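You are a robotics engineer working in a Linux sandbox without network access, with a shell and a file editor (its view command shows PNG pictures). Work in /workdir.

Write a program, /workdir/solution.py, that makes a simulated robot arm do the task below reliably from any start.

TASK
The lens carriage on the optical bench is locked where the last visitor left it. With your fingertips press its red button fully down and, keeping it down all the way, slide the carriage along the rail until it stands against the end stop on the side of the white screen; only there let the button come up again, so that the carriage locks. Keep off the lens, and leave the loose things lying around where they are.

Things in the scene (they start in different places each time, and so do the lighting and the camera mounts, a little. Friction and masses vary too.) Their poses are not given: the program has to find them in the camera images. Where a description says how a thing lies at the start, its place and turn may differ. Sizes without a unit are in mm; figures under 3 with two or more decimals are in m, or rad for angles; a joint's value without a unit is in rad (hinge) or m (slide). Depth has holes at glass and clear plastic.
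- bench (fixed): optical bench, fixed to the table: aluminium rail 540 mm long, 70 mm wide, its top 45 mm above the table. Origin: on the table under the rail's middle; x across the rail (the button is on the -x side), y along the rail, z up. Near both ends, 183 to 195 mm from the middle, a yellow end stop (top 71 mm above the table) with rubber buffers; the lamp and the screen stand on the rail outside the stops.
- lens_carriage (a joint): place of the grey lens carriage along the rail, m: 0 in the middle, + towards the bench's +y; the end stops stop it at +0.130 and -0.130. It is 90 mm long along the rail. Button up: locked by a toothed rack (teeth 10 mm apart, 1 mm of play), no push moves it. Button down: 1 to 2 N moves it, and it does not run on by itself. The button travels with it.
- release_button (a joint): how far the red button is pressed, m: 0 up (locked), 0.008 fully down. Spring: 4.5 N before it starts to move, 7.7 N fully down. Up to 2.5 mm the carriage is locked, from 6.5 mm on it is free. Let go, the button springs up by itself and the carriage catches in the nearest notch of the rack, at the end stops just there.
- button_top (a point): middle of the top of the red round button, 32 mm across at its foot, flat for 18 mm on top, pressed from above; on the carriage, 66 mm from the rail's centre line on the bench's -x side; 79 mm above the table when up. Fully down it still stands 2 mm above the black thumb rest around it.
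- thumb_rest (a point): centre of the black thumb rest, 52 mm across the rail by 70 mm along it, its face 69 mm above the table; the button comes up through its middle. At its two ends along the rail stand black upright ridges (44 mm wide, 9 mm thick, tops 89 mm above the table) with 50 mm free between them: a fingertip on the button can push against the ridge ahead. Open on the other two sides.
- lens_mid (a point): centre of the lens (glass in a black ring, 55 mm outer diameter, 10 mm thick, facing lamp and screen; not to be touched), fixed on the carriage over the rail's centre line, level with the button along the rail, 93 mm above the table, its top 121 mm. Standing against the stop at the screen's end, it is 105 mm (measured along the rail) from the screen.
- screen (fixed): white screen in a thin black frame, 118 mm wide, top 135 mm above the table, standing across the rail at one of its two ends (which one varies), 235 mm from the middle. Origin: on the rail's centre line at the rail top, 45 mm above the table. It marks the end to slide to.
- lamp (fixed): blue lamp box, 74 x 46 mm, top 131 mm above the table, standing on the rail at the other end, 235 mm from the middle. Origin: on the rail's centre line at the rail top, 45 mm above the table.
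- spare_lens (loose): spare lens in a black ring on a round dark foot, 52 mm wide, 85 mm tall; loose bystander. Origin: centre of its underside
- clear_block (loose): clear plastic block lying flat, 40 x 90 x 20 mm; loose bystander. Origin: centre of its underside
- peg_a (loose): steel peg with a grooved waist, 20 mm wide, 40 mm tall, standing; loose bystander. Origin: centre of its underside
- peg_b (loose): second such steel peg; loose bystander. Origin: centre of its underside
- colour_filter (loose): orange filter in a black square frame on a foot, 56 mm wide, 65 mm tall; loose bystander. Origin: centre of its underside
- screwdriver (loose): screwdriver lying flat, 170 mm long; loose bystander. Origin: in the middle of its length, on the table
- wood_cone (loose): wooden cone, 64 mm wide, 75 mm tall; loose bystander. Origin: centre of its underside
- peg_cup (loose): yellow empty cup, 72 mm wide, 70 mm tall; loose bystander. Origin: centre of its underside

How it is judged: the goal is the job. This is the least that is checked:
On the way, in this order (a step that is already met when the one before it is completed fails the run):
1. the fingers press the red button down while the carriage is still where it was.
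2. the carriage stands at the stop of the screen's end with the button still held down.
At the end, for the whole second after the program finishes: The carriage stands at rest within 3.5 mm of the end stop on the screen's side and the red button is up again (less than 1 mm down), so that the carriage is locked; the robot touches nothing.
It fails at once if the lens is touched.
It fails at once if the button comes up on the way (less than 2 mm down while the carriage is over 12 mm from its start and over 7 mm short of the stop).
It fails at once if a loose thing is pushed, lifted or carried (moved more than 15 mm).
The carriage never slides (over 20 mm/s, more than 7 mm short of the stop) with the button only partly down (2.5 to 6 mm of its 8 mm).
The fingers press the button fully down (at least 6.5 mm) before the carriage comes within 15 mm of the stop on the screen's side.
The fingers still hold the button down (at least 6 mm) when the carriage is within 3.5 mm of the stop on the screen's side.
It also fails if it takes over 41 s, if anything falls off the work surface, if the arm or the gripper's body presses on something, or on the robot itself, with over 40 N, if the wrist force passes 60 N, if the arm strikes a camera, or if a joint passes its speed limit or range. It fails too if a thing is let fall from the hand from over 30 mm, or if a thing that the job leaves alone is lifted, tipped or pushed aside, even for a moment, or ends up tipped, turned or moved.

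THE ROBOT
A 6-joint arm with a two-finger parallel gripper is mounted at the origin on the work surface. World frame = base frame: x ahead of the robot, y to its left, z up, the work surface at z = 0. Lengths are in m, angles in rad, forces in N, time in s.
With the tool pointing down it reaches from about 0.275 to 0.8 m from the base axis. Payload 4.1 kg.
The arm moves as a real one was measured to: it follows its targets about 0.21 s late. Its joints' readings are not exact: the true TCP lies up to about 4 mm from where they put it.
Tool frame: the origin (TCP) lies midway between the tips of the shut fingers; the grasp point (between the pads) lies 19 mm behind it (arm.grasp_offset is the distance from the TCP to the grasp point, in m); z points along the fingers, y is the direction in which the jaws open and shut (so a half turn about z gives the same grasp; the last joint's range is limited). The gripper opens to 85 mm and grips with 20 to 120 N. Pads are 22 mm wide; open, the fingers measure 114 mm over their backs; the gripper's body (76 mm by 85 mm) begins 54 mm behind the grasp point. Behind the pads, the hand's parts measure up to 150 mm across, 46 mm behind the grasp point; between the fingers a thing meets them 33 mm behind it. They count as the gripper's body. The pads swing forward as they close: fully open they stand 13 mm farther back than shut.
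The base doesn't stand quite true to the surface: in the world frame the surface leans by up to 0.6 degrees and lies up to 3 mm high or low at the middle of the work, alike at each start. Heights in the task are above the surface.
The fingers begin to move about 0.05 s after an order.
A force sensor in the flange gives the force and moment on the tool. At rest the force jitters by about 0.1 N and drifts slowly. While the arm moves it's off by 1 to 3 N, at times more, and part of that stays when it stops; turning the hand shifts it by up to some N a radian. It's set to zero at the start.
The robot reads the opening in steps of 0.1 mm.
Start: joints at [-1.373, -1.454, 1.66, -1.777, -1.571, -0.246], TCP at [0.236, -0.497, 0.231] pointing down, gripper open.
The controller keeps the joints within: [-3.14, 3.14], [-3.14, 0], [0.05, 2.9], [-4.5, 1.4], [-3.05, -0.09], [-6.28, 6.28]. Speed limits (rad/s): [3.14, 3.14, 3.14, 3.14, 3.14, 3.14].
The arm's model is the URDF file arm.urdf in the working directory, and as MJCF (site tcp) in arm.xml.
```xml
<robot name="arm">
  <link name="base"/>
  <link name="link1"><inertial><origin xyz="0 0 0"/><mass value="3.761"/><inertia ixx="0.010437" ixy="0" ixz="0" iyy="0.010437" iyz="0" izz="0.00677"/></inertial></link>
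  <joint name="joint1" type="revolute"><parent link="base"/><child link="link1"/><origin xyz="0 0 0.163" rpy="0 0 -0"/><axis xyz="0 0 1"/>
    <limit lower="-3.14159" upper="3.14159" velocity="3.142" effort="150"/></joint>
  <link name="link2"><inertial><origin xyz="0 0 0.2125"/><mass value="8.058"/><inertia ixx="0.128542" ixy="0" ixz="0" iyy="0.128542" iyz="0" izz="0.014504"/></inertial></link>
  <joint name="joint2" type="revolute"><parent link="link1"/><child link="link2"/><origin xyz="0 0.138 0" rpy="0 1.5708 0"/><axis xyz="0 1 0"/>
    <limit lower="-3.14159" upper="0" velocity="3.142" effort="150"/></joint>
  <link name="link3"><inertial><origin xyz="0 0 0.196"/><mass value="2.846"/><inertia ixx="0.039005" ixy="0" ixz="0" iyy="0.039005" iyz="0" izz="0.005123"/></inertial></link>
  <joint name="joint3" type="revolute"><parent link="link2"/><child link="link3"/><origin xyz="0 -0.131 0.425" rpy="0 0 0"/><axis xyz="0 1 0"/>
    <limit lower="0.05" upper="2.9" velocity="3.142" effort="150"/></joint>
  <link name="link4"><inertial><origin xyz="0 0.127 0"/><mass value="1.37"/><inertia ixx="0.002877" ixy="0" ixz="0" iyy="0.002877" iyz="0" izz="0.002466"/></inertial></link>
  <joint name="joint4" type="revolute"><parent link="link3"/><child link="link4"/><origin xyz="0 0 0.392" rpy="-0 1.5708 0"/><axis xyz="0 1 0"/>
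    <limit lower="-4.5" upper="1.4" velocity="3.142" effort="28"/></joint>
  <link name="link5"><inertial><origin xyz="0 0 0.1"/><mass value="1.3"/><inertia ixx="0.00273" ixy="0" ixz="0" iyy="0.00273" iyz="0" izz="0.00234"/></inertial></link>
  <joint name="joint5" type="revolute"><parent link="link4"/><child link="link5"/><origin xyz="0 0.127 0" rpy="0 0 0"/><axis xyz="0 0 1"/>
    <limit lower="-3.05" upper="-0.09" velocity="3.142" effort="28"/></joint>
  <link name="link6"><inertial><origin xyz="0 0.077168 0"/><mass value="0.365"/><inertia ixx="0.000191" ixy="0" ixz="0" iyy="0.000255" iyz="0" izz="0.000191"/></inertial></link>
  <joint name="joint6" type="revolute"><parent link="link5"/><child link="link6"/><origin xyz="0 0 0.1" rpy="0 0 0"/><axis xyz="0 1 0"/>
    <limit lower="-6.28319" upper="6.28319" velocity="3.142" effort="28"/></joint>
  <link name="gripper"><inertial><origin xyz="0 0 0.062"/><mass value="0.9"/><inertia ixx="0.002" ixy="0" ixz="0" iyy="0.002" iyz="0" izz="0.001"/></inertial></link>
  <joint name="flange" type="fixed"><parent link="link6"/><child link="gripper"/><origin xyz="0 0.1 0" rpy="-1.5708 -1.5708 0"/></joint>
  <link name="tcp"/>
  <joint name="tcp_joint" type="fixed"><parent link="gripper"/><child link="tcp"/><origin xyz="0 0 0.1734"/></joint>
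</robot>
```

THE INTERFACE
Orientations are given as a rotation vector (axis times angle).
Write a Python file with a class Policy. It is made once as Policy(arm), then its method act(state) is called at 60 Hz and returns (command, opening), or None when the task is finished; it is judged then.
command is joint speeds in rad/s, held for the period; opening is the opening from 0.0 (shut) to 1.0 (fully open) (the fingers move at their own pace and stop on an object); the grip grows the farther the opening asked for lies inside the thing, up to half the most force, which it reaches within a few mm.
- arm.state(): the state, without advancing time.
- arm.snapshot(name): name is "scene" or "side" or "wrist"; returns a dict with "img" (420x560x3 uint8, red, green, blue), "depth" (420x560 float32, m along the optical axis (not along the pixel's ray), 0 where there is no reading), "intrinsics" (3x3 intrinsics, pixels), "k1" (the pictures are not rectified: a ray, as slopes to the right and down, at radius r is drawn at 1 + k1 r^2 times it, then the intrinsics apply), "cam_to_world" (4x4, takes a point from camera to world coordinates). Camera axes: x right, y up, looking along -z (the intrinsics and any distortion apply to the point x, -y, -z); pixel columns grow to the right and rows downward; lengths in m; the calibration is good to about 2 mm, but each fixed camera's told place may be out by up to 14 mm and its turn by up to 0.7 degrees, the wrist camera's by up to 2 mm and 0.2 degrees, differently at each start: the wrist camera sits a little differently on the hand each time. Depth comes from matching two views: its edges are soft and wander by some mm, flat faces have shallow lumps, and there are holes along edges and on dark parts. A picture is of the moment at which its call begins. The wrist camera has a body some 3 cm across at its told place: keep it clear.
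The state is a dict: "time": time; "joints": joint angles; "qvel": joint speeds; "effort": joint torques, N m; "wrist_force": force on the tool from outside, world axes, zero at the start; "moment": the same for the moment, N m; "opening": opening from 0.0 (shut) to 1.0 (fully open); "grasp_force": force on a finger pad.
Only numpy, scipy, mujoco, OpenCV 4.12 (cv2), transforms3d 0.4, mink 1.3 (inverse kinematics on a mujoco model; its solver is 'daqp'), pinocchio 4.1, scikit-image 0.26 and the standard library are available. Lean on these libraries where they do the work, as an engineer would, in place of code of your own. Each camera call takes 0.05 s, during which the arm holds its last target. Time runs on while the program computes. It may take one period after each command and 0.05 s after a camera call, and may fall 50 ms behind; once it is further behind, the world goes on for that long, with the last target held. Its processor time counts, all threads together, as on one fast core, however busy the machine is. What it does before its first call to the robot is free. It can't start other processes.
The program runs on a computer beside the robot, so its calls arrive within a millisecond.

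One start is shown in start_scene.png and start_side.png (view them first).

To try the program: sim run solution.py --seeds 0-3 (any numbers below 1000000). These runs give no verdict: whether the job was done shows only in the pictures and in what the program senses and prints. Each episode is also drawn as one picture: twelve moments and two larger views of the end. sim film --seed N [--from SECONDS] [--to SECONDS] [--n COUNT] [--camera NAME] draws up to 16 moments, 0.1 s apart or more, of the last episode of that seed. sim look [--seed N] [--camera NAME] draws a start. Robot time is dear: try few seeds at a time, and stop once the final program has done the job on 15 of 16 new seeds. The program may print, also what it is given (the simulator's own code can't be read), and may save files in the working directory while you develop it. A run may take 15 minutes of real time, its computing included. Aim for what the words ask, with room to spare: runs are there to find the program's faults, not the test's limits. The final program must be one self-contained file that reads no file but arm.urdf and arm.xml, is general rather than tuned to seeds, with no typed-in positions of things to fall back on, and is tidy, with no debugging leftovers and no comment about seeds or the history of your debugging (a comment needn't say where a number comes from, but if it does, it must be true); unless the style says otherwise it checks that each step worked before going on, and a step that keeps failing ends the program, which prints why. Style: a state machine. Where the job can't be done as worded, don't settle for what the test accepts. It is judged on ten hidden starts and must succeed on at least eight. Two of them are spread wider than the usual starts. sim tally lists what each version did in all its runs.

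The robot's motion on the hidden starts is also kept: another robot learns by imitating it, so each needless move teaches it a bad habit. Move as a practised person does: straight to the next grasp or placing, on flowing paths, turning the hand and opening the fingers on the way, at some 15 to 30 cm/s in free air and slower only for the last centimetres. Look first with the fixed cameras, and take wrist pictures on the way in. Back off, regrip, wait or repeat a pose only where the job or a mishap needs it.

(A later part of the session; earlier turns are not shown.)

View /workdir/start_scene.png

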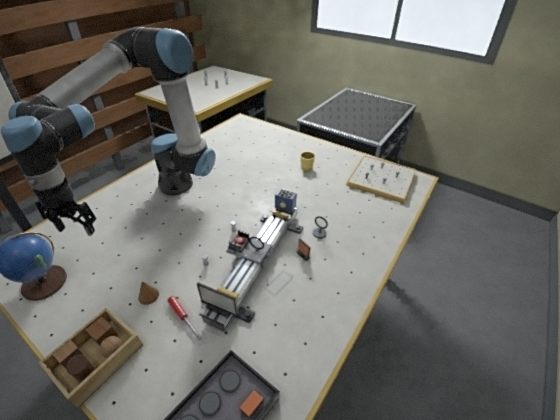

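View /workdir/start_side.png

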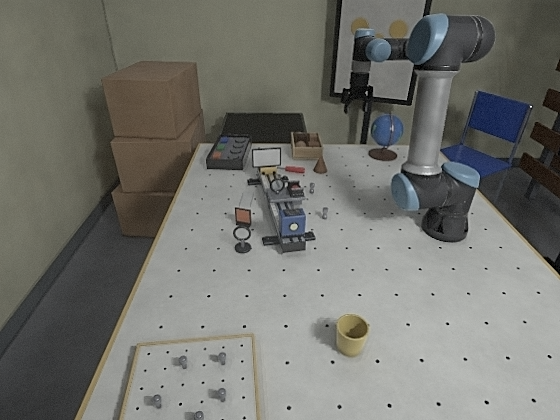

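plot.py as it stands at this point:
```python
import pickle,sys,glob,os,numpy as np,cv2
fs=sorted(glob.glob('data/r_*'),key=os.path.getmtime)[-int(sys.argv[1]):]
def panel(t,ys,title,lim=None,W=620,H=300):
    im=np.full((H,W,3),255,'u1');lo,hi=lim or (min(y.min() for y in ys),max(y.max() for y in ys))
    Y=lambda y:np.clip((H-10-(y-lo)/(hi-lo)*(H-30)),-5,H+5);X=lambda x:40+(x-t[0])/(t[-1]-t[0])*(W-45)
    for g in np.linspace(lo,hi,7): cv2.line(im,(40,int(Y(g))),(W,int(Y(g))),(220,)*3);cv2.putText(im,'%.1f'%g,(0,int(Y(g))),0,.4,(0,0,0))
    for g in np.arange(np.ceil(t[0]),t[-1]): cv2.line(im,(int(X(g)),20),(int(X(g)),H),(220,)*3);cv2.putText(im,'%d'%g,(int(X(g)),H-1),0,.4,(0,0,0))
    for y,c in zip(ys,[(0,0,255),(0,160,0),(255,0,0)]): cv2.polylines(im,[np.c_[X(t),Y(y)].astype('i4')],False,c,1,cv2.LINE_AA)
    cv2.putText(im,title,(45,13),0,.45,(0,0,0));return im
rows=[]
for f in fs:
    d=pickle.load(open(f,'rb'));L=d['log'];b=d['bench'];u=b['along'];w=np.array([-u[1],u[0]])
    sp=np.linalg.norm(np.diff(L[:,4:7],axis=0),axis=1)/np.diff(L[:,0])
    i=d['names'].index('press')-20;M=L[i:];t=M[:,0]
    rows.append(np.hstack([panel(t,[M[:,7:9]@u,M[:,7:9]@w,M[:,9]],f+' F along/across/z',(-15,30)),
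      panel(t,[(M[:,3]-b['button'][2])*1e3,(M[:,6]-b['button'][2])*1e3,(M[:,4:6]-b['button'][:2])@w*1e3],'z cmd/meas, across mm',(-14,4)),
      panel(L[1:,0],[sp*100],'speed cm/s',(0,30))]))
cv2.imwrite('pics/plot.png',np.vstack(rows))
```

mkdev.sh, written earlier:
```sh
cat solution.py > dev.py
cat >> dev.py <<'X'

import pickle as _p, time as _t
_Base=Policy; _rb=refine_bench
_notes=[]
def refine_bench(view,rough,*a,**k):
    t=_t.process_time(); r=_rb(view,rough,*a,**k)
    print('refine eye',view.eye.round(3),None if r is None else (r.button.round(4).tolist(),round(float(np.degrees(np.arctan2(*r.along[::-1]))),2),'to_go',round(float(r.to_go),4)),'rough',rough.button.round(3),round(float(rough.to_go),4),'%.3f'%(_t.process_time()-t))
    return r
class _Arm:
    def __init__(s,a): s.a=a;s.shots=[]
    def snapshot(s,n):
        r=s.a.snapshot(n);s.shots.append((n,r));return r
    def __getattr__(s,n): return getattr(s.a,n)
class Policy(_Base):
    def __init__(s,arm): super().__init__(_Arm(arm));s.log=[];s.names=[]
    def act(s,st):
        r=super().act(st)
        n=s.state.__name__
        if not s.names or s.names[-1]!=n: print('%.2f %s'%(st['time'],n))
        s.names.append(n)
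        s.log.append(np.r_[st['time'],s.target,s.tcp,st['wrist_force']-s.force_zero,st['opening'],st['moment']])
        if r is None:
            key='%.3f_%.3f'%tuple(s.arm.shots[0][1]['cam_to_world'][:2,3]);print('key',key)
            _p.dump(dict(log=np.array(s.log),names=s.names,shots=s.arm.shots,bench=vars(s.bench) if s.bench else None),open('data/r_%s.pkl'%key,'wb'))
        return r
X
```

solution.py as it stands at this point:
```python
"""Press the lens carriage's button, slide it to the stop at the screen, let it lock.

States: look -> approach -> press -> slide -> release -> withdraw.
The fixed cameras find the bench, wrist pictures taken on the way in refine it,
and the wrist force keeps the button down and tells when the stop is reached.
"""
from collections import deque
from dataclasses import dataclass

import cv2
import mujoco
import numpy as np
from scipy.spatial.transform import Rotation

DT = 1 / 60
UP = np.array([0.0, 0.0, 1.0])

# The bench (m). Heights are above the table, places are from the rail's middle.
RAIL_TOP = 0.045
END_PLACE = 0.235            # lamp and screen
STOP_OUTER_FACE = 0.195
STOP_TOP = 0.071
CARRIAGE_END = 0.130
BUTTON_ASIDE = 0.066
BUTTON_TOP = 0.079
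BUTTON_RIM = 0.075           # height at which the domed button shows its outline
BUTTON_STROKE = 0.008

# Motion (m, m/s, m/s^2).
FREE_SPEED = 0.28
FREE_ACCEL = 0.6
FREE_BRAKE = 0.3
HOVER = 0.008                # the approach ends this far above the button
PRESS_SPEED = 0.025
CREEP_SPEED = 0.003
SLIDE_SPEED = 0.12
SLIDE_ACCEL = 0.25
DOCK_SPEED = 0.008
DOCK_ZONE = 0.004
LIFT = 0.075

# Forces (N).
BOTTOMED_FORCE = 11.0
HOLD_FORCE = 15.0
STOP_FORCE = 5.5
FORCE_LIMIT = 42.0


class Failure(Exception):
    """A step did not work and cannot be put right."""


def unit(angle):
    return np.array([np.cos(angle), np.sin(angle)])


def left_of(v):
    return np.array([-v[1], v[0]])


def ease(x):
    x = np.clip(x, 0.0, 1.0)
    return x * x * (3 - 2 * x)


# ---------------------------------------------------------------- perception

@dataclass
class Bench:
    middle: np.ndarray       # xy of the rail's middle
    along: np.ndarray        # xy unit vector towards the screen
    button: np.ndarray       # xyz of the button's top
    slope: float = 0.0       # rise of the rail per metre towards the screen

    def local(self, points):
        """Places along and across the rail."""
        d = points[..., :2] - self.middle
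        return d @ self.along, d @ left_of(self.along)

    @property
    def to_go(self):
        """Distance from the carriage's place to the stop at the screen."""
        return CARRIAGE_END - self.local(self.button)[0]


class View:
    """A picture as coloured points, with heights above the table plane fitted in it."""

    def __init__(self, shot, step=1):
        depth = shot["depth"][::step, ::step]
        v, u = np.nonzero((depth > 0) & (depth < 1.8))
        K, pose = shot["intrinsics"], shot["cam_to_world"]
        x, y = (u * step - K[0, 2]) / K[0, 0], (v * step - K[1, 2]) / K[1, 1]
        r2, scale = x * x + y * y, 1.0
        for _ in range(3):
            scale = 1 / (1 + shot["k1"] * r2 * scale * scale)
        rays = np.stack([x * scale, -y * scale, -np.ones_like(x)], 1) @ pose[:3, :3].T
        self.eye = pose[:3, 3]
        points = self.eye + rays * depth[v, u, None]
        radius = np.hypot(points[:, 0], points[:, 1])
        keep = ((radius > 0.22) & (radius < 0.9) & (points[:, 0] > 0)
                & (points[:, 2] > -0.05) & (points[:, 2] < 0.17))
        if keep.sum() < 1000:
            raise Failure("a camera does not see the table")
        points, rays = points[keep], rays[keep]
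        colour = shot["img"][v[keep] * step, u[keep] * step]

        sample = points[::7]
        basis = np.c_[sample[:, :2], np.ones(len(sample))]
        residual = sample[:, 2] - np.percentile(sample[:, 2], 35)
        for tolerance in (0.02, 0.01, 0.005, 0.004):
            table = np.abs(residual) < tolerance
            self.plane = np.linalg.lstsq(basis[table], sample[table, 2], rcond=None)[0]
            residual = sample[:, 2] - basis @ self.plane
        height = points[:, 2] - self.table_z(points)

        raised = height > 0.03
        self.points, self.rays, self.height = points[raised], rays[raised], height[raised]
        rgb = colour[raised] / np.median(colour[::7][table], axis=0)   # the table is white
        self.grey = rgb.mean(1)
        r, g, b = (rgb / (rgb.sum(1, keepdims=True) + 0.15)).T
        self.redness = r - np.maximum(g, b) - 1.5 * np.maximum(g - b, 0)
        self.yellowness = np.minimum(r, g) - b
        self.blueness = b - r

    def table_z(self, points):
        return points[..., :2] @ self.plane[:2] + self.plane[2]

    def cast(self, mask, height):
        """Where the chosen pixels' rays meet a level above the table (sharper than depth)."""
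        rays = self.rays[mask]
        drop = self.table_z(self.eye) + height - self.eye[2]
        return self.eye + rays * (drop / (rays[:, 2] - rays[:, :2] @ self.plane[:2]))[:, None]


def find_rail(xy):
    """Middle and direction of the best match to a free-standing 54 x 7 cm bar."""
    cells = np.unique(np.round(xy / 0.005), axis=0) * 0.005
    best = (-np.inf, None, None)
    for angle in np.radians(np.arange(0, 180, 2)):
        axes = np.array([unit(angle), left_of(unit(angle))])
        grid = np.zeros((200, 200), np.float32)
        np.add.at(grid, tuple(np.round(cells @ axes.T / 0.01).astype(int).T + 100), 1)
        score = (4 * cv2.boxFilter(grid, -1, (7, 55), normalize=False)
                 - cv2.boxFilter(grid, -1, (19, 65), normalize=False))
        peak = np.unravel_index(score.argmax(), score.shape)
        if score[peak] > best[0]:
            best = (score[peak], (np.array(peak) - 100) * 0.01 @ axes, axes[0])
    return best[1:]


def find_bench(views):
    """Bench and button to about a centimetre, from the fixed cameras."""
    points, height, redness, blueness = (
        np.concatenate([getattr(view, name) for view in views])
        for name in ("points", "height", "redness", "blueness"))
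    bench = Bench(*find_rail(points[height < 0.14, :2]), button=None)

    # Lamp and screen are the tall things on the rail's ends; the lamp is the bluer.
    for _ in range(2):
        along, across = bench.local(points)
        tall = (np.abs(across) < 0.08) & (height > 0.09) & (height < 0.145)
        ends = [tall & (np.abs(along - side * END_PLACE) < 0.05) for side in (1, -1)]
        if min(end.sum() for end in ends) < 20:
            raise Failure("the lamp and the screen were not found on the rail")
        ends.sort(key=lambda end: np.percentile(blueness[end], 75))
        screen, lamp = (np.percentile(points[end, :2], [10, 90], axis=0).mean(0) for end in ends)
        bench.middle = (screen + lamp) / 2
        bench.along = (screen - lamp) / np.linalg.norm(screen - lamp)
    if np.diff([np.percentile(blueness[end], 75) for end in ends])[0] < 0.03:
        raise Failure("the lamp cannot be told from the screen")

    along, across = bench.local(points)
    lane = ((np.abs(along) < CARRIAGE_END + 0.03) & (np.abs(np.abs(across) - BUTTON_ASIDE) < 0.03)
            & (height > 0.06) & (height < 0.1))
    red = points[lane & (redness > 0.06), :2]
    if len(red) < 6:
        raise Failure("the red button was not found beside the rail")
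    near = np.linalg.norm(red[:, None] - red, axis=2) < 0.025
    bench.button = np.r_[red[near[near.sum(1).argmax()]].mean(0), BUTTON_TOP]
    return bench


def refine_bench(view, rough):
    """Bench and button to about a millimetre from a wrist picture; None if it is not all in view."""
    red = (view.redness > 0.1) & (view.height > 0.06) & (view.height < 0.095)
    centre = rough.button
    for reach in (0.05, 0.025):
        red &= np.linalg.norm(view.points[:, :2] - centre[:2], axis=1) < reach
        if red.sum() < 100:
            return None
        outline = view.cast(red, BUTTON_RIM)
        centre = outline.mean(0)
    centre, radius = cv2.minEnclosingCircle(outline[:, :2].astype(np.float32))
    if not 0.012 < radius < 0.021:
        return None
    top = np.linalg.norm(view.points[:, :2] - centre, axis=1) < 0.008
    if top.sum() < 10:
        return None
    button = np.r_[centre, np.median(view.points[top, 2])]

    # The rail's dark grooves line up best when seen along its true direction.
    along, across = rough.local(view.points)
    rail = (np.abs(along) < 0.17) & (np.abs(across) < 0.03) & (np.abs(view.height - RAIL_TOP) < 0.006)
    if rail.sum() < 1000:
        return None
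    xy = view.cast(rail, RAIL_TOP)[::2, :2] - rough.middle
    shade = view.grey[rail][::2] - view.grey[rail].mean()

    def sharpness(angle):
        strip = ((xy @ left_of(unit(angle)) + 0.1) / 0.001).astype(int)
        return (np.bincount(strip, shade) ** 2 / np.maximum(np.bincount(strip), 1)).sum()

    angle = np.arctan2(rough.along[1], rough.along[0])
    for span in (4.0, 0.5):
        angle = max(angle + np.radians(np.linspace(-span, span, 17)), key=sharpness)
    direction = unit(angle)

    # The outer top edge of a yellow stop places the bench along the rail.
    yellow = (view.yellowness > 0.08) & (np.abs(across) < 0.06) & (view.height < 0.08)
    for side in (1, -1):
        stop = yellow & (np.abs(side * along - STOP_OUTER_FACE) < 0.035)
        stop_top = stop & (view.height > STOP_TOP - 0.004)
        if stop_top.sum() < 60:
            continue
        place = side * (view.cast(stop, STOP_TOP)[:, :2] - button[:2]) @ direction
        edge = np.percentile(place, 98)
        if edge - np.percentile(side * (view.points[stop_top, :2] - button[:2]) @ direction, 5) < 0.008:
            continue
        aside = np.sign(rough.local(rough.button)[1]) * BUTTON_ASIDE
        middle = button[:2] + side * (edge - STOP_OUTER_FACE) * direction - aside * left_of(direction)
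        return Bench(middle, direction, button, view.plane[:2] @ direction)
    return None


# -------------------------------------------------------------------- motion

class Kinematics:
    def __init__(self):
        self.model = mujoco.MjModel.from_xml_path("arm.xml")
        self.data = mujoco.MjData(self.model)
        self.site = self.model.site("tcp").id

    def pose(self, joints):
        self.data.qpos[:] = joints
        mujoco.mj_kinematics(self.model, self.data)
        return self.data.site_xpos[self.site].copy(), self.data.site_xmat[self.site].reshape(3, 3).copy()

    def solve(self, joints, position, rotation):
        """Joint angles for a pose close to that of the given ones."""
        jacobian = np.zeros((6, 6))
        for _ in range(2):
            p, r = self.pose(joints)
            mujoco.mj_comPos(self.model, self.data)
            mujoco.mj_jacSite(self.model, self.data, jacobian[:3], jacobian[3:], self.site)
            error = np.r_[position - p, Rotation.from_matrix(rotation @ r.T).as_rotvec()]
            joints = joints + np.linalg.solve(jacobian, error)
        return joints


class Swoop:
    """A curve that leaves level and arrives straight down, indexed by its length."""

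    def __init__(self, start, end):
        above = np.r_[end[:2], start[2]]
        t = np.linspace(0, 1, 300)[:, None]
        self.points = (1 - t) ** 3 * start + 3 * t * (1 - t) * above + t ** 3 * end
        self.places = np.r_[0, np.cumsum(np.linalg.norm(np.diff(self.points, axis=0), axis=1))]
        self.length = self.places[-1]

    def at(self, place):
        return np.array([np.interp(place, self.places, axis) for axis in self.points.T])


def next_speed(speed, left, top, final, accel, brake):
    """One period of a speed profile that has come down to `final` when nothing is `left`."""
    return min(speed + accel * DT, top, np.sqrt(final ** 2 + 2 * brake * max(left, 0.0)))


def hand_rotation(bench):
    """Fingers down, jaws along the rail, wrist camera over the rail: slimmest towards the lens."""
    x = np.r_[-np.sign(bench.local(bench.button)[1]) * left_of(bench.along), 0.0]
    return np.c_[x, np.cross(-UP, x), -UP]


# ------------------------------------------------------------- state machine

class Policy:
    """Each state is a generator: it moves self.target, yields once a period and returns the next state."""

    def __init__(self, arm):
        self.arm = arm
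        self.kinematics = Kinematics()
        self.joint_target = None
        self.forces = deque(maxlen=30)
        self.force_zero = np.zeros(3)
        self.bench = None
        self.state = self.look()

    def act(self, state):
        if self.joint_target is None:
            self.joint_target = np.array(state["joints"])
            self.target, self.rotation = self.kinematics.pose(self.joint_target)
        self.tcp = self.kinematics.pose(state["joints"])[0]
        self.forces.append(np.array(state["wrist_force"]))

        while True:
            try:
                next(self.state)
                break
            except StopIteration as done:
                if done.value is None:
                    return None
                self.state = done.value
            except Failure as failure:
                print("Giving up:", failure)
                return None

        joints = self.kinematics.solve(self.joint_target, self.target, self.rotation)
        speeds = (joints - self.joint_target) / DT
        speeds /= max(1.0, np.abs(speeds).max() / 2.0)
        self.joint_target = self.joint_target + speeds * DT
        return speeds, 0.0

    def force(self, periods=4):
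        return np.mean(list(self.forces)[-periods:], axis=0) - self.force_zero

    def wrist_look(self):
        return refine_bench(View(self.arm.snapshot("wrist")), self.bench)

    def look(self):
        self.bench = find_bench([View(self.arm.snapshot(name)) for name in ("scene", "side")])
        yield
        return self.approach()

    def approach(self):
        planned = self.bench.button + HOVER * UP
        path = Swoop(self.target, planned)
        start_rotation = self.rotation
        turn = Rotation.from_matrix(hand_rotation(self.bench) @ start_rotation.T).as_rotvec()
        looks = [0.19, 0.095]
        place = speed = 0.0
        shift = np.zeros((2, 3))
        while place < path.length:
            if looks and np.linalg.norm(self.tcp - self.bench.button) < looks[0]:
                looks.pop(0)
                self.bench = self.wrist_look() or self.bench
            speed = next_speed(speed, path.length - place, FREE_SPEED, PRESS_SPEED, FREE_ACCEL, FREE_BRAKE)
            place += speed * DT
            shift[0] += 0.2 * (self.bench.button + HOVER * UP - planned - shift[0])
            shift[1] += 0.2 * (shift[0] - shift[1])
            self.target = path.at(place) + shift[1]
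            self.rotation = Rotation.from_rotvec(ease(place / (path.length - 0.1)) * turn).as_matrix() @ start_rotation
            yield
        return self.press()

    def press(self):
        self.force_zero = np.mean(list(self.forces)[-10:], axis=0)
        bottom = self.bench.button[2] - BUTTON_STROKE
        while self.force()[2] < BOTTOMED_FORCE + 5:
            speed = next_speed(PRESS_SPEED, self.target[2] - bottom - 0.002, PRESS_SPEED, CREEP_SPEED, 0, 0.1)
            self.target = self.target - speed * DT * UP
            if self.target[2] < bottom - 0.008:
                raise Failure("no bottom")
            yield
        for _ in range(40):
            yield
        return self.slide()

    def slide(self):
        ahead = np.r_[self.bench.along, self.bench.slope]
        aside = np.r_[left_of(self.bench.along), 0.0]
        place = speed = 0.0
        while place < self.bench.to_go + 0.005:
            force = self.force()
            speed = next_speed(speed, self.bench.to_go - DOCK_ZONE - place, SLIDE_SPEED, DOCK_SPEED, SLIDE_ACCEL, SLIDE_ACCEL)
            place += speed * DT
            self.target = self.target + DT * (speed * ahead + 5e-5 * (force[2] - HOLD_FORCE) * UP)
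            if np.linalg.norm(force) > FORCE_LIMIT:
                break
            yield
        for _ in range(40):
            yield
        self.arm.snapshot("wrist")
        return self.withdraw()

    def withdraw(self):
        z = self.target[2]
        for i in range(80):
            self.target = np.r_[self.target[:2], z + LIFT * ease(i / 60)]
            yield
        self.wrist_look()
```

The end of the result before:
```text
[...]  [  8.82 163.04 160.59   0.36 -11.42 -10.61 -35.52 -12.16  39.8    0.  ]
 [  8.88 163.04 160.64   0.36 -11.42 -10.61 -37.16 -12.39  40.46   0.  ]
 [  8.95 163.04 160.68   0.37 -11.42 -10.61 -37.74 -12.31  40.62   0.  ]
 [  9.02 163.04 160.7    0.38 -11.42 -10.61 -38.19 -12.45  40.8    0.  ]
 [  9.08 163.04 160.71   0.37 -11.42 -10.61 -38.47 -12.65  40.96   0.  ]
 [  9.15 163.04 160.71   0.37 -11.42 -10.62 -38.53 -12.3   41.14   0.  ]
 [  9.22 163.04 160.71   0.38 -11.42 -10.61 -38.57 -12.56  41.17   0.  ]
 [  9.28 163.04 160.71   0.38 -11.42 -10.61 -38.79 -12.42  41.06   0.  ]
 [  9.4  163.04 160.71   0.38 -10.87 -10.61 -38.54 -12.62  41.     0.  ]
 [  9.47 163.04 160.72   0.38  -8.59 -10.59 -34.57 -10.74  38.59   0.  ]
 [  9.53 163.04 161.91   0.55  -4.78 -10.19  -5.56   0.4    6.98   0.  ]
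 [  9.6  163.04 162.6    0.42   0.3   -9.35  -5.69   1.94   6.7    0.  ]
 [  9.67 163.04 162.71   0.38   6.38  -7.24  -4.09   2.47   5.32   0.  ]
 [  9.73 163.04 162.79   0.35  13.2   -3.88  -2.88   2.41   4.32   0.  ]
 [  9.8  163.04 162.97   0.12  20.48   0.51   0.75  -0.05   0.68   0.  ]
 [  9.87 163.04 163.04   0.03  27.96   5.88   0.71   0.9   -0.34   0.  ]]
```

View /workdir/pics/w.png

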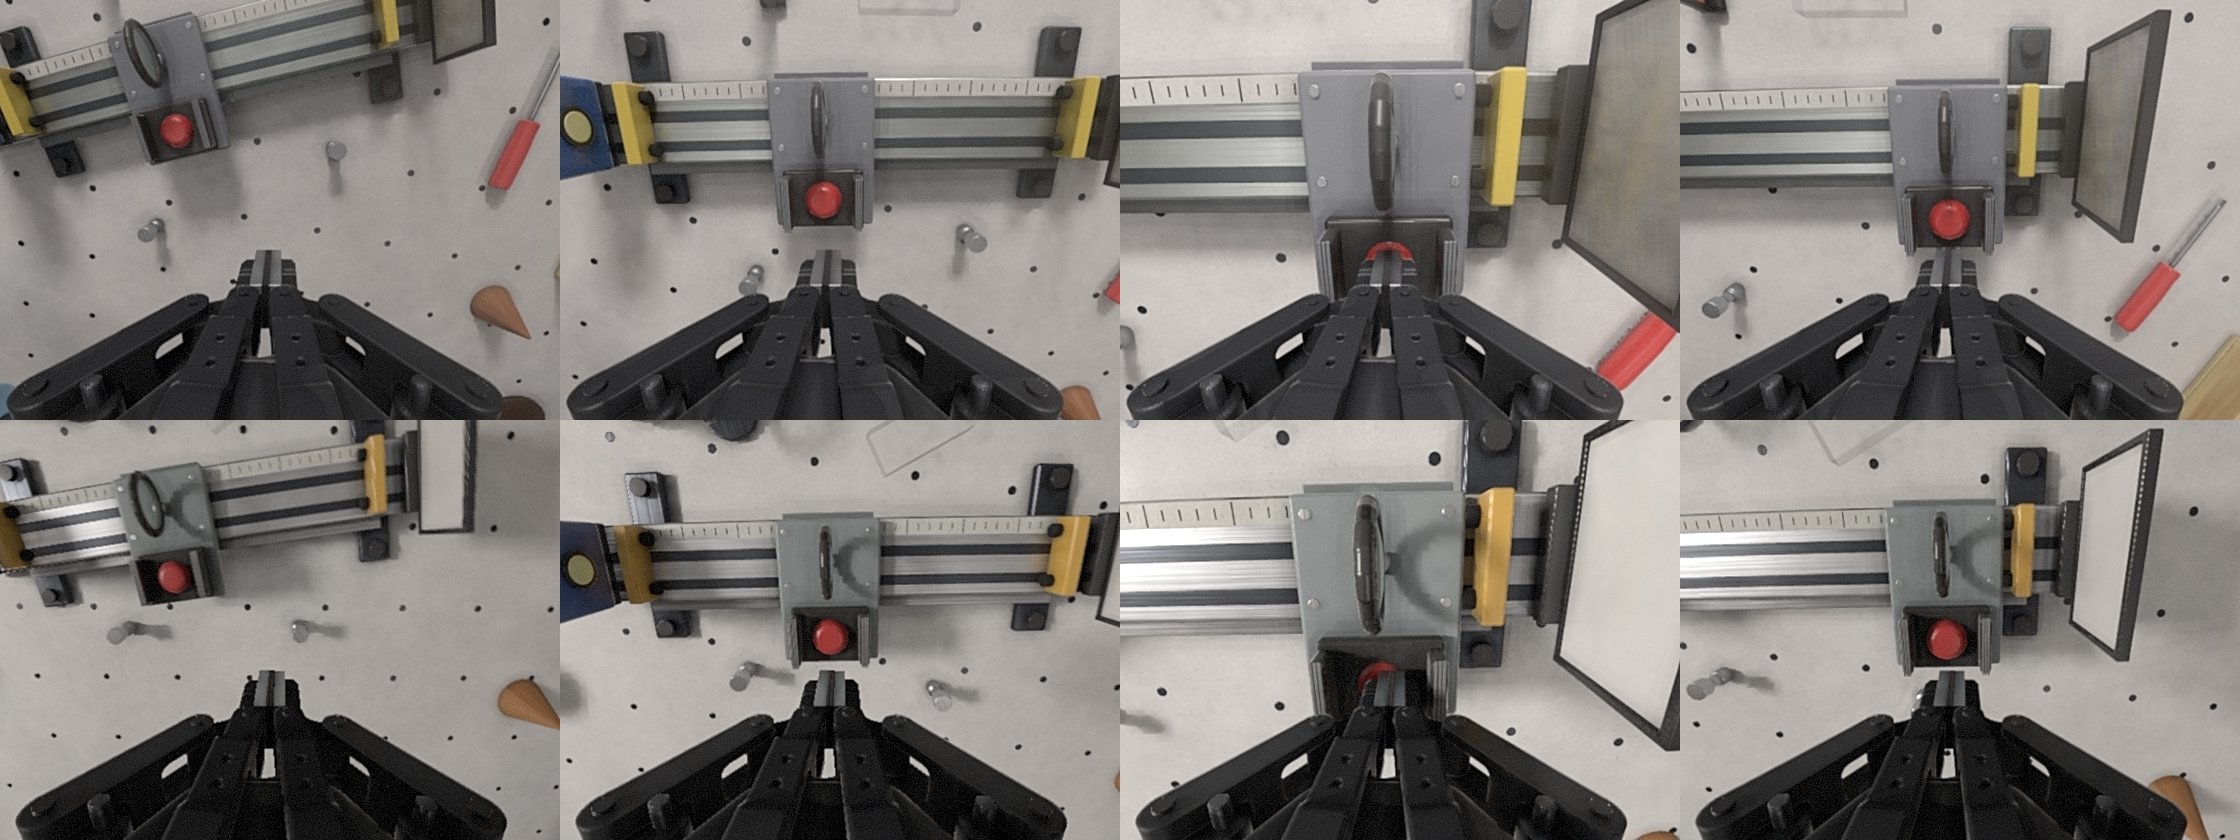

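```bash
cd /workdir; python3 - <<'E'
s=open('solution.py').read()
a=s.index('# Motion (m');b=s.index('class Failure')
s=s[:a]+'''# Motion (m, m/s, m/s^2).
FREE_SPEED = 0.28
FREE_ACCEL = 0.6
FREE_BRAKE = 0.3
LOOK_DISTANCES = (0.18, 0.095)   # fingertips to button, for the wrist pictures on the way in
LOOK_HEIGHT = 0.11               # above the button, for a second look after a mishap
PRESS_START = 0.008              # the approach ends this far above the button
PRESS_SPEED = 0.025
PRESS_BRAKE = 0.1
PRESS_GIVE = 0.0006              # the arm gives about this much under the holding force
SLIDE_SPEED = 0.14
SLIDE_ACCEL = 0.3
DOCK_SPEED = 0.005
DOCK_ZONE = 0.002                # at docking speed from this far before the stop as seen
STOP_WINDOW = 0.008              # the stop must be felt this near to where it was seen
LIFT = 0.08                      # above the button, at the end

# Forces (N).
TOUCH_FORCE = 2.5
BOTTOMED_FORCE = 11.0            # well above the spring's 7.7 N
HOLD_FORCE = 15.0
STOP_FORCE = 3.5                 # on top of the carriage's drag
JAM_FORCE = 10.0
FORCE_LIMIT = 42.0
YIELD_DOWN = 1.4e-4              # m/s per N of force error
YIELD_ASIDE = 0.8e-4

TRIES = 3


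'''+s[b:]
s=s.replace('''    """Bench and button to about a millimetre from a wrist picture; None if it is not all in view."""''','''    """Bench and button to a millimetre or two from a wrist picture; None if not all is in view."""''')
a=s.index("    # The rail's dark grooves");b=s.index("    rail = (np.abs(along)")
s=s[:a]+'''    aside = np.sign(rough.local(rough.button)[1]) * BUTTON_ASIDE
    along, across = rough.local(view.points)
    across -= rough.local(button)[1] - aside

    # The rail's dark grooves line up best when seen along its true direction.
'''+s[b:]
s=s.replace("    button = np.r_[centre, np.median(view.points[top, 2])]\n\n","    button = np.r_[centre, np.median(view.points[top, 2])]\n")
a=s.index("    yellow = (view.yell");b=s.index("# -------------------------------------------------------------------- motion")
s=s[:a]+'''    for side in (1, -1):
        zone = (np.abs(side * along - STOP_OUTER_FACE) < 0.045) & (np.abs(across) < 0.05)
        yellow = (view.yellowness[zone] > 0.08) & (view.height[zone] < STOP_TOP + 0.006)
        if yellow.sum() < 200:
            continue
        place = side * (view.cast(zone, STOP_TOP)[:, :2] - button[:2]) @ direction
        edge = np.percentile(place[yellow], 98)
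        if (place > edge + 0.004).sum() < 100:      # cut off by the picture's border
            continue
        middle = button[:2] + side * (edge - STOP_OUTER_FACE) * direction - aside * left_of(direction)
        return Bench(middle, direction, button, view.plane[:2] @ direction)
    return None


'''+s[b:]
a=s.index("class Policy:")
s=s[:a]+'''class Policy:
    """Each state is a generator: it moves the target, yields once a period, returns the next state."""

    def __init__(self, arm):
        self.arm = arm
        self.kinematics = Kinematics()
        self.joint_target = None
        self.target = self.rotation = None      # commanded TCP pose
        self.tcp = None                         # measured TCP position
        self.forces = deque(maxlen=30)
        self.force_zero = np.zeros(3)
        self.bench = None
        self.mishaps = 0
        self.state = self.look()

    def act(self, state):
        if self.joint_target is None:
            self.joint_target = np.array(state["joints"])
            self.target, self.rotation = self.kinematics.pose(self.joint_target)
        self.tcp = self.kinematics.pose(state["joints"])[0]
        self.forces.append(np.array(state["wrist_force"]))

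        while self.state is not None:
            try:
                next(self.state)
                return self.joint_speeds(), 0.0
            except StopIteration as done:
                self.state = done.value
            except Failure as failure:
                self.state = self.recover(failure)
        return None

    # Helpers.

    def joint_speeds(self):
        joints = self.kinematics.solve(self.joint_target, self.target, self.rotation)
        speeds = (joints - self.joint_target) / DT
        speeds /= max(1.0, np.abs(speeds).max() / MAX_JOINT_SPEED)
        self.joint_target = self.joint_target + speeds * DT
        return speeds

    def force(self, periods=3):
        force = np.mean(list(self.forces)[-periods:], axis=0) - self.force_zero
        if np.linalg.norm(force) > FORCE_LIMIT:
            raise Failure("the wrist force rose too high")
        return force

    def wrist_look(self):
        """Update the bench from a wrist picture; tells whether that worked."""
        seen = refine_bench(View(self.arm.snapshot("wrist")), self.bench)
        self.bench = seen or self.bench
        return seen is not None

    def hold_button(self):
        """One period of keeping the holding force on the button and easing off side loads."""
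        force = self.force()
        aside = np.r_[left_of(self.bench.along), 0.0]
        self.target = self.target + DT * (YIELD_DOWN * (force[2] - HOLD_FORCE) * UP
                                          + YIELD_ASIDE * (force @ aside) * aside)

    def rise(self, height):
        """Go straight up to a height above the button."""
        top, speed = self.bench.button[2] + height, 0.0
        while self.target[2] < top:
            speed = next_speed(speed, top - self.target[2], FREE_SPEED, 0.01, FREE_ACCEL, FREE_ACCEL)
            self.target = self.target + speed * DT * UP
            yield
        for _ in range(30):
            if self.tcp[2] > top - 0.003:
                break
            yield

    # States.

    def look(self):
        """Find the bench, the screen's end and the button with the fixed cameras."""
        self.bench = find_bench([View(self.arm.snapshot(name)) for name in ("scene", "side")])
        yield
        return self.approach()

    def approach(self):
        """Swoop down to just above the button, steering by wrist pictures taken on the way."""
        planned = self.bench.button + PRESS_START * UP
        path = Swoop(self.target, planned)
        start = self.rotation
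        turn = Rotation.from_matrix(hand_rotation(self.bench) @ start.T).as_rotvec()
        turn_length = max(path.length - 0.12, 0.5 * path.length)
        looks = list(LOOK_DISTANCES)
        place = speed = 0.0
        shift = np.zeros((2, 3))                # correction to the path, smoothed twice
        while place < path.length:
            if looks and np.linalg.norm(self.tcp - self.bench.button) < looks[0]:
                looks.pop(0)
                if not self.wrist_look() and not looks:
                    raise Failure("the wrist camera does not show the button, the rail and a stop")
            speed = next_speed(speed, path.length - place, FREE_SPEED, PRESS_SPEED, FREE_ACCEL, FREE_BRAKE)
            place += speed * DT
            shift[0] += 0.2 * (self.bench.button + PRESS_START * UP - planned - shift[0])
            shift[1] += 0.2 * (shift[0] - shift[1])
            self.target = path.at(place) + shift[1]
            self.rotation = Rotation.from_rotvec(ease(place / turn_length) * turn).as_matrix() @ start
            yield
        return self.press()

    def press(self):
        """Feel for the button's top, then push it through its stroke until it bottoms."""
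        top = self.bench.button[2]
        touched = False
        for _ in range(round(4.0 / DT)):
            if not touched:
                if self.tcp[2] > top + 0.005:   # the sensor's offset changes as the hand travels
                    self.force_zero = np.mean(list(self.forces)[-8:], axis=0)
                elif self.force(2)[2] > TOUCH_FORCE:
                    touched = True
                    top = min(self.tcp[2] + PRESS_SPEED * DT, top + 0.005)
            left = self.target[2] - (top - BUTTON_STROKE - PRESS_GIVE)
            bottomed = touched and self.force()[2] > BOTTOMED_FORCE
            if bottomed:
                if top - self.tcp[2] < BUTTON_STROKE - 0.0015:
                    raise Failure("the fingers met something hard before the button was down")
                return self.slide()
            if left > 0:
                speed = next_speed(PRESS_SPEED, left, PRESS_SPEED, 0.002, 0.0, PRESS_BRAKE)
                self.target = self.target - speed * DT * UP
            elif touched:
                self.hold_button()
            yield
        raise Failure("the button did not bottom" if touched else "the fingers did not meet the button")

    def slide(self):
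        """Draw the carriage along by its button until the end stop pushes back."""
        ahead = np.r_[self.bench.along, self.bench.slope]
        start, to_go = self.target, self.bench.to_go
        place = speed = stuck = 0.0
        while True:
            push = -self.force() @ ahead
            drag = -(np.median(self.forces, axis=0) - self.force_zero) @ ahead
            left = to_go - (self.tcp - start) @ ahead
            if left < STOP_WINDOW and (push - drag > STOP_FORCE or push > JAM_FORCE):
                return self.release()
            if left < -STOP_WINDOW:
                raise Failure("the end stop was not felt where it was seen")

            # Halt, still pressing, while the button is not firmly down or the carriage sticks.
            if self.force(6)[2] < SLACK_FORCE or push > JAM_FORCE:
                stuck += DT
                if stuck > 3.0:
                    raise Failure("the carriage does not slide freely")
                speed = max(speed - 4 * SLIDE_ACCEL * DT, 0.0)
            else:
                speed = next_speed(speed, to_go - DOCK_ZONE - place,
                                   SLIDE_SPEED, DOCK_SPEED, SLIDE_ACCEL, SLIDE_ACCEL)
            place += speed * DT
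            self.target = self.target + speed * DT * ahead
            self.hold_button()
            yield

    def release(self):
        """Let the button up while the carriage leans on the stop, and lift clear."""
        self.bench.button[:2] = self.tcp[:2]
        for _ in range(6):
            self.hold_button()
            yield
        yield from self.rise(LIFT)
        return self.check()

    def check(self):
        """See that the carriage stands at the stop with its button up."""
        top = self.bench.button[2]
        for _ in range(TRIES):
            if self.wrist_look():
                break
            yield
        else:
            print("Stopped: the end stop was felt, but the wrist camera cannot confirm the result.")
            return None
        if self.bench.to_go > 0.0035:
            raise Failure(f"the carriage stands {1000 * self.bench.to_go:.0f} mm short of the stop")
        if self.bench.button[2] < top - 0.002:
            raise Failure("the button did not come up")
        print("Done: the carriage is locked at the screen's end.")
        return None

    def recover(self, failure):
        """Get clear and start over from a fresh look, or give up after too many mishaps."""
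        self.mishaps += 1
        give_up = self.mishaps >= TRIES
        print(f"{'Giving up' if give_up else 'Trying again'}: {failure}.")
        if self.bench is None:
            return None if give_up else self.look()
        self.bench.button[:2] = self.tcp[:2]
        yield from self.rise(LOOK_HEIGHT)
        if give_up:
            return None
        self.wrist_look()
        return self.approach()
'''
s=s.replace("HOLD_FORCE = 15.0\n","HOLD_FORCE = 15.0\nSLACK_FORCE = 8.0\n").replace("LIFT = 0.08  ","MAX_JOINT_SPEED = 2.0            # rad/s\nLIFT = 0.08  ")
s=s.replace("States: look -> approach -> press -> slide -> release -> withdraw.","States: look -> approach -> press -> slide -> release -> check (recover after a mishap).")
open('solution.py','w').write(s)
E
cat > t5.py <<'E'
import pickle,glob,time,numpy as np,solution as S
np.set_printoptions(precision=4,suppress=True)
for f in sorted(glob.glob('data/s*')):
    d=pickle.load(open(f,'rb'));t=time.process_time();b=S.find_bench([S.View(d[n]) for n in('scene','side')]);print(f,b,b.to_go,round(time.process_time()-t,3))
for f in glob.glob('data/r_*'):
    d=pickle.load(open(f,'rb'));b=S.find_bench([S.View(s) for n,s in d['shots'][:2]]);print(f,b)
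    for n,s in d['shots'][2:4]:
        t=time.process_time();r=S.refine_bench(S.View(s),b);print('  ',r,r and r.to_go,time.process_time()-t);b=r or b
    b.button[:2]+=b.along*b.to_go
    r=S.refine_bench(S.View(d['shots'][-1][1]),b);print('  ',r,r and r.to_go)
E
python3 t5.py
```

```text
data/s0.pkl Bench(middle=array([ 0.5234, -0.0554]), along=array([-0.1331, -0.9911]), button=array([ 0.4481, -0.1094,  0.079 ]), slope=0.0) 0.06649656282727591 0.347
data/s1.pkl Bench(middle=array([ 0.5241, -0.0281]), along=array([ 0.3991, -0.9169]), button=array([ 0.4544, -0.0189,  0.079 ]), slope=0.0) 0.16626880496629004 0.299
data/s2.pkl Bench(middle=array([ 0.5343, -0.013 ]), along=array([-0.1313, -0.9913]), button=array([0.4707, 0.007 , 0.079 ]), slope=0.0) 0.14149889084113074 0.266
data/s3.pkl Bench(middle=array([0.5748, 0.0644]), along=array([ 0.1264, -0.992 ]), button=array([0.5088, 0.0754, 0.079 ]), slope=0.0) 0.14928198898586525 0.284
data/s4.pkl Bench(middle=array([ 0.5176, -0.0815]), along=array([-0.0864,  0.9963]), button=array([ 0.4455, -0.0341,  0.079 ]), slope=0.0) 0.07649477157250997 0.302
data/s5.pkl Bench(middle=array([0.5607, 0.1049]), along=array([-0.1062,  0.9943]), button=array([0.4894, 0.1502, 0.079 ]), slope=0.0) 0.07733596280215767 0.294
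data/s6.pkl Bench(middle=array([ 0.5661, -0.016 ]), along=array([-0.0768, -0.997 ]), button=array([ 0.4967, -0.0148,  0.079 ]), slope=0.0) 0.1258487756035357 0.288
data/s7.pkl Bench(middle=array([0.5237, 0.0928]), along=array([-0.0836, -0.9965]), button=array([0.4613, 0.1242, 0.079 ]), slope=0.0) 0.15611785830542138 0.272
data/r_1.026_-0.696.pkl Bench(middle=array([0.5748, 0.0644]), along=array([ 0.1264, -0.992 ]), button=array([0.5088, 0.0754, 0.079 ]), slope=0.0)
   None None 0.145459797
   Bench(middle=array([0.5626, 0.0528]), along=array([ 0.1448, -0.9895]), button=array([0.4942, 0.0641, 0.0786]), slope=np.float64(-0.0014504145928176777)) 0.1510545817890542 0.15844628800000038
   Bench(middle=array([0.5619, 0.0539]), along=array([ 0.1459, -0.9893]), button=array([ 0.5156, -0.0847,  0.0785]), slope=np.float64(-0.002769009233139245)) -0.0004020030650565831
data/r_1.016_-0.727.pkl Bench(middle=array([ 0.5241, -0.0281]), along=array([ 0.3991, -0.9169]), button=array([ 0.4544, -0.0189,  0.079 ]), slope=0.0)
   Bench(middle=array([ 0.5199, -0.0236]), along=array([ 0.4061, -0.9138]), button=array([ 0.448 , -0.0244,  0.0794]), slope=np.float64(-0.0077429133741264)) 0.15853733331924058 0.12877961200000065
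   Bench(middle=array([ 0.5205, -0.0244]), along=array([ 0.4061, -0.9138]), button=array([ 0.4481, -0.024 ,  0.0797]), slope=np.float64(-0.006584354399935657)) 0.15969800620571972 0.14436905300000014
   Bench(middle=array([ 0.5204, -0.0238]), along=array([ 0.4071, -0.9134]), button=array([ 0.5129, -0.1691,  0.0795]), slope=np.float64(-0.007007705059334202)) 0.0003605795019075708
```

```bash
cd /workdir; OMP_NUM_THREADS=1 OPENBLAS_NUM_THREADS=1 python3 t5.py | awk '{print $NF}' | xargs; python3 - <<'E'
import pickle,numpy as np,solution as S,cv2
d=pickle.load(open('data/r_1.026_-0.696.pkl','rb'));b=S.find_bench([S.View(s) for n,s in d['shots'][:2]])
print(np.diff(d['log'][:,0])[np.diff(d['log'][:,0])>.02])
for i in (2,3):
  v=S.View(d['shots'][i][1]);m=(np.linalg.norm(v.points[:,:2]-[.494,.064],axis=1)<.02)
  print(m.sum(),np.histogram(v.redness[m],np.arange(-.1,.45,.05))[0], v.plane)
  m&=v.redness>.1;print(cv2.minEnclosingCircle(v.cast(m,.075)[:,:2].astype('f4')))
  al,ac=b.local(v.points);z=(abs(al-.195)<.045)&(abs(ac)<.05);print(np.histogram(v.yellowness[z],np.arange(-.04,.2,.02))[0])
E
```

```text
0.081 0.079 0.08 0.077 0.076 0.075 0.077 0.073 slope=0.0) 0.03200031299999995 0.0399435749999999 -0.0004020030650565831 slope=0.0) 0.035475662999999935 0.03742226399999993 0.0003605795019075708
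[0.1167 0.0666 0.0667 0.0666]
1180 [  0  23 127  47  97 141 160 421 108  35] [-0.00616292  0.00173554  0.00158414]
((0.4941858947277069, 0.06320041418075562), 0.018844610080122948)
[ 559 2889 1967  196  119  131  220  409  407  430   61]
1449 [  0  97 149  50  75 125 134 282 470  49] [-0.00589037  0.00060375  0.00208926]
((0.4945582449436188, 0.06388963013887405), 0.018280060961842537)
[ 317 1714 2714  389  293  136  211  393  449 1154  371]
```

```bash
cd /workdir; python3 - <<'E'
s=open('solution.py').read()
a=s.index("def refine_bench");b=s.index("    aside = np.sign(rough")
s=s[:a]+'''def find_button(view, guess):
    """The button's top from a wrist picture; None unless a red disc of its size is near the guess."""
    red = (view.redness > 0.1) & (view.height > 0.06) & (view.height < 0.095)
    centre = guess[:2]
    for reach in (0.05, 0.022, 0.02):
        disc = red & (np.linalg.norm(view.points[:, :2] - centre, axis=1) < reach)
        if disc.sum() < 100:
            return None
        disc &= view.redness > 0.5 * np.median(view.redness[disc])
        xy = view.cast(disc, BUTTON_RIM)[:, :2]
        centre = np.median(xy, axis=0)
    low, high = np.percentile(xy, [3, 97], axis=0)
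    centre = (low + high) / 2
    top = np.linalg.norm(view.points[:, :2] - centre, axis=1) < 0.008
    if (high - low).min() < 0.02 or top.sum() < 10:
        return None
    return np.r_[centre, np.median(view.points[top, 2])]


def refine_bench(view, rough):
    """Bench and button to a millimetre or two from a wrist picture; None if not all is in view."""
    button = find_button(view, rough.button)
    if button is None:
        return None
'''+s[b:]
open('solution.py','w').write(s)
E
python3 t5.py | tail -8;  sh mkdev.sh; sim run dev.py --seeds 2-5; python3 plot.py 4
```

View /workdir/pics/plot.png

```text
data/r_1.026_-0.696.pkl Bench(middle=array([0.5748, 0.0644]), along=array([ 0.1264, -0.992 ]), button=array([0.5088, 0.0754, 0.079 ]), slope=0.0)
   Bench(middle=array([0.5618, 0.0544]), along=array([ 0.1459, -0.9893]), button=array([0.4938, 0.0635, 0.0779]), slope=np.float64(-0.002616124353489272)) 0.14895460298427232 0.18575779100000034
   Bench(middle=array([0.5626, 0.0528]), along=array([ 0.1448, -0.9895]), button=array([0.4943, 0.0636, 0.0786]), slope=np.float64(-0.001450414592817679)) 0.15053983269912274 0.16669201300000003
   Bench(middle=array([0.5621, 0.0539]), along=array([ 0.1459, -0.9893]), button=array([ 0.5157, -0.0844,  0.0786]), slope=np.float64(-0.002769009233139246)) -5.2492342835330774e-05
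data/r_1.016_-0.727.pkl Bench(middle=array([ 0.5241, -0.0281]), along=array([ 0.3991, -0.9169]), button=array([ 0.4544, -0.0189,  0.079 ]), slope=0.0)
   Bench(middle=array([ 0.52  , -0.0236]), along=array([ 0.4061, -0.9138]), button=array([ 0.4482, -0.0244,  0.0794]), slope=np.float64(-0.0077429133741264)) 0.15841772081224406 0.14309762599999942
   Bench(middle=array([ 0.5207, -0.0242]), along=array([ 0.4061, -0.9138]), button=array([ 0.4484, -0.0241,  0.0796]), slope=np.float64(-0.006584354399935657)) 0.15945485018810074 0.171088374
   Bench(middle=array([ 0.521 , -0.0235]), along=array([ 0.4061, -0.9138]), button=array([ 0.5136, -0.1692,  0.0795]), slope=np.float64(-0.007002400056916608)) -8.985348211004718e-05
seed 2: stopped at 7.47 s: the program stopped with an error, or used up its computing time (7.47 s)
  peaks (forces smoothed over 0.04 s; joint_speed as a share of its limit): {'wrist_N': 21.43, 'joint_speed': 0.21}
  printed:
    Traceback (most recent call last):
      File "/workdir/dev.py", line 520, in act
        n=s.state.__name__
          ^^^^^^^^^^^^^^^^
    AttributeError: 'NoneType' object has no attribute '__name__'. Did you mean: '__ne__'?
    0.00 look
    0.12 approach
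    refine eye [ 0.538 -0.027  0.362] ([0.494, 0.0636, 0.0781], -81.61, 'to_go', 0.149) rough [0.509 0.075 0.079] 0.1493 0.012
    refine eye [0.568 0.056 0.314] ([0.4941, 0.0634, 0.0783], -81.67, 'to_go', 0.1503) rough [0.494 0.064 0.078] 0.149 0.012
    3.40 press
    4.42 slide
    6.35 release
    refine eye [ 0.591 -0.082  0.299] ([0.5156, -0.0843, 0.0781], -81.67, 'to_go', 0.0) rough [ 0.516 -0.085  0.078] 0.0008 0.012
    Done: the carriage is locked at the screen's end.
seed 3: stopped at 7.23 s: the program stopped with an error, or used up its computing time (7.23 s)
  peaks (forces smoothed over 0.04 s; joint_speed as a share of its limit): {'wrist_N': 20.96, 'joint_speed': 0.21}
  printed:
    Traceback (most recent call last):
      File "/workdir/dev.py", line 520, in act
        n=s.state.__name__
          ^^^^^^^^^^^^^^^^
    AttributeError: 'NoneType' object has no attribute '__name__'. Did you mean: '__ne__'?
    0.00 look
    0.12 approach
    refine eye [ 0.5   -0.112  0.363] ([0.4677, 0.0008, 0.0792], -97.86, 'to_go', 0.1387) rough [0.471 0.007 0.079] 0.1415 0.008
    refine eye [ 0.538 -0.027  0.315] ([0.468, 0.001, 0.0796], -97.8, 'to_go', 0.1403) rough [0.468 0.001 0.079] 0.1387 0.012
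    3.13 press
    4.25 slide
    6.12 release
    refine eye [ 0.523 -0.154  0.301] ([0.4494, -0.1366, 0.0793], -98.05, 'to_go', -0.0009) rough [ 0.449 -0.137  0.08 ] 0.0009 0.012
    Done: the carriage is locked at the screen's end.
seed 4: stopped at 7.72 s: the program stopped with an error, or used up its computing time (7.72 s)
  peaks (forces smoothed over 0.04 s; joint_speed as a share of its limit): {'wrist_N': 22.95, 'joint_speed': 0.23}
  printed:
    Traceback (most recent call last):
      File "/workdir/dev.py", line 520, in act
        n=s.state.__name__
          ^^^^^^^^^^^^^^^^
    AttributeError: 'NoneType' object has no attribute '__name__'. Did you mean: '__ne__'?
    0.00 look
    0.12 approach
    refine eye [0.5   0.005 0.361] ([0.4607, 0.1302, 0.0785], -94.61, 'to_go', 0.1588) rough [0.461 0.124 0.079] 0.1561 0.013
    refine eye [0.532 0.101 0.313] ([0.4613, 0.1307, 0.0785], -94.67, 'to_go', 0.1601) rough [0.461 0.13  0.078] 0.1588 0.008
    3.50 press
    4.50 slide
    6.60 release
    refine eye [ 0.522 -0.042  0.3  ] ([0.448, -0.0281, 0.078], -94.8, 'to_go', -0.0007) rough [ 0.448 -0.028  0.079] 0.0004 0.008
    Done: the carriage is locked at the screen's end.
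seed 5: stopped at 7.38 s: the program stopped with an error, or used up its computing time (7.38 s)
  peaks (forces smoothed over 0.04 s; joint_speed as a share of its limit): {'wrist_N': 17.97, 'joint_speed': 0.23}
  printed:
    Traceback (most recent call last):
      File "/workdir/dev.py", line 520, in act
        n=s.state.__name__
          ^^^^^^^^^^^^^^^^
    AttributeError: 'NoneType' object has no attribute '__name__'. Did you mean: '__ne__'?
    0.00 look
    0.12 approach
    refine eye [0.526 0.044 0.361] ([0.4888, 0.1574, 0.0791], 95.72, 'to_go', 0.0719) rough [0.489 0.15  0.079] 0.0773 0.012
    refine eye [0.56  0.142 0.314] ([0.4895, 0.159, 0.0794], 95.78, 'to_go', 0.0703) rough [0.489 0.157 0.079] 0.0719 0.012
    3.62 press
    4.72 slide
    6.27 release
    refine eye [0.558 0.233 0.301] ([0.4825, 0.2289, 0.0799], 95.66, 'to_go', 0.0016) rough [0.482 0.229 0.079] 0.0001 0.012
    Done: the carriage is locked at the screen's end.
seed 2 drawn, picture: /workdir/pics/film_16_2.png
seed 3 drawn, picture: /workdir/pics/film_16_3.png
seed 4 drawn, picture: /workdir/pics/film_16_4.png
seed 5 drawn, picture: /workdir/pics/film_16_5.png
4 run
```

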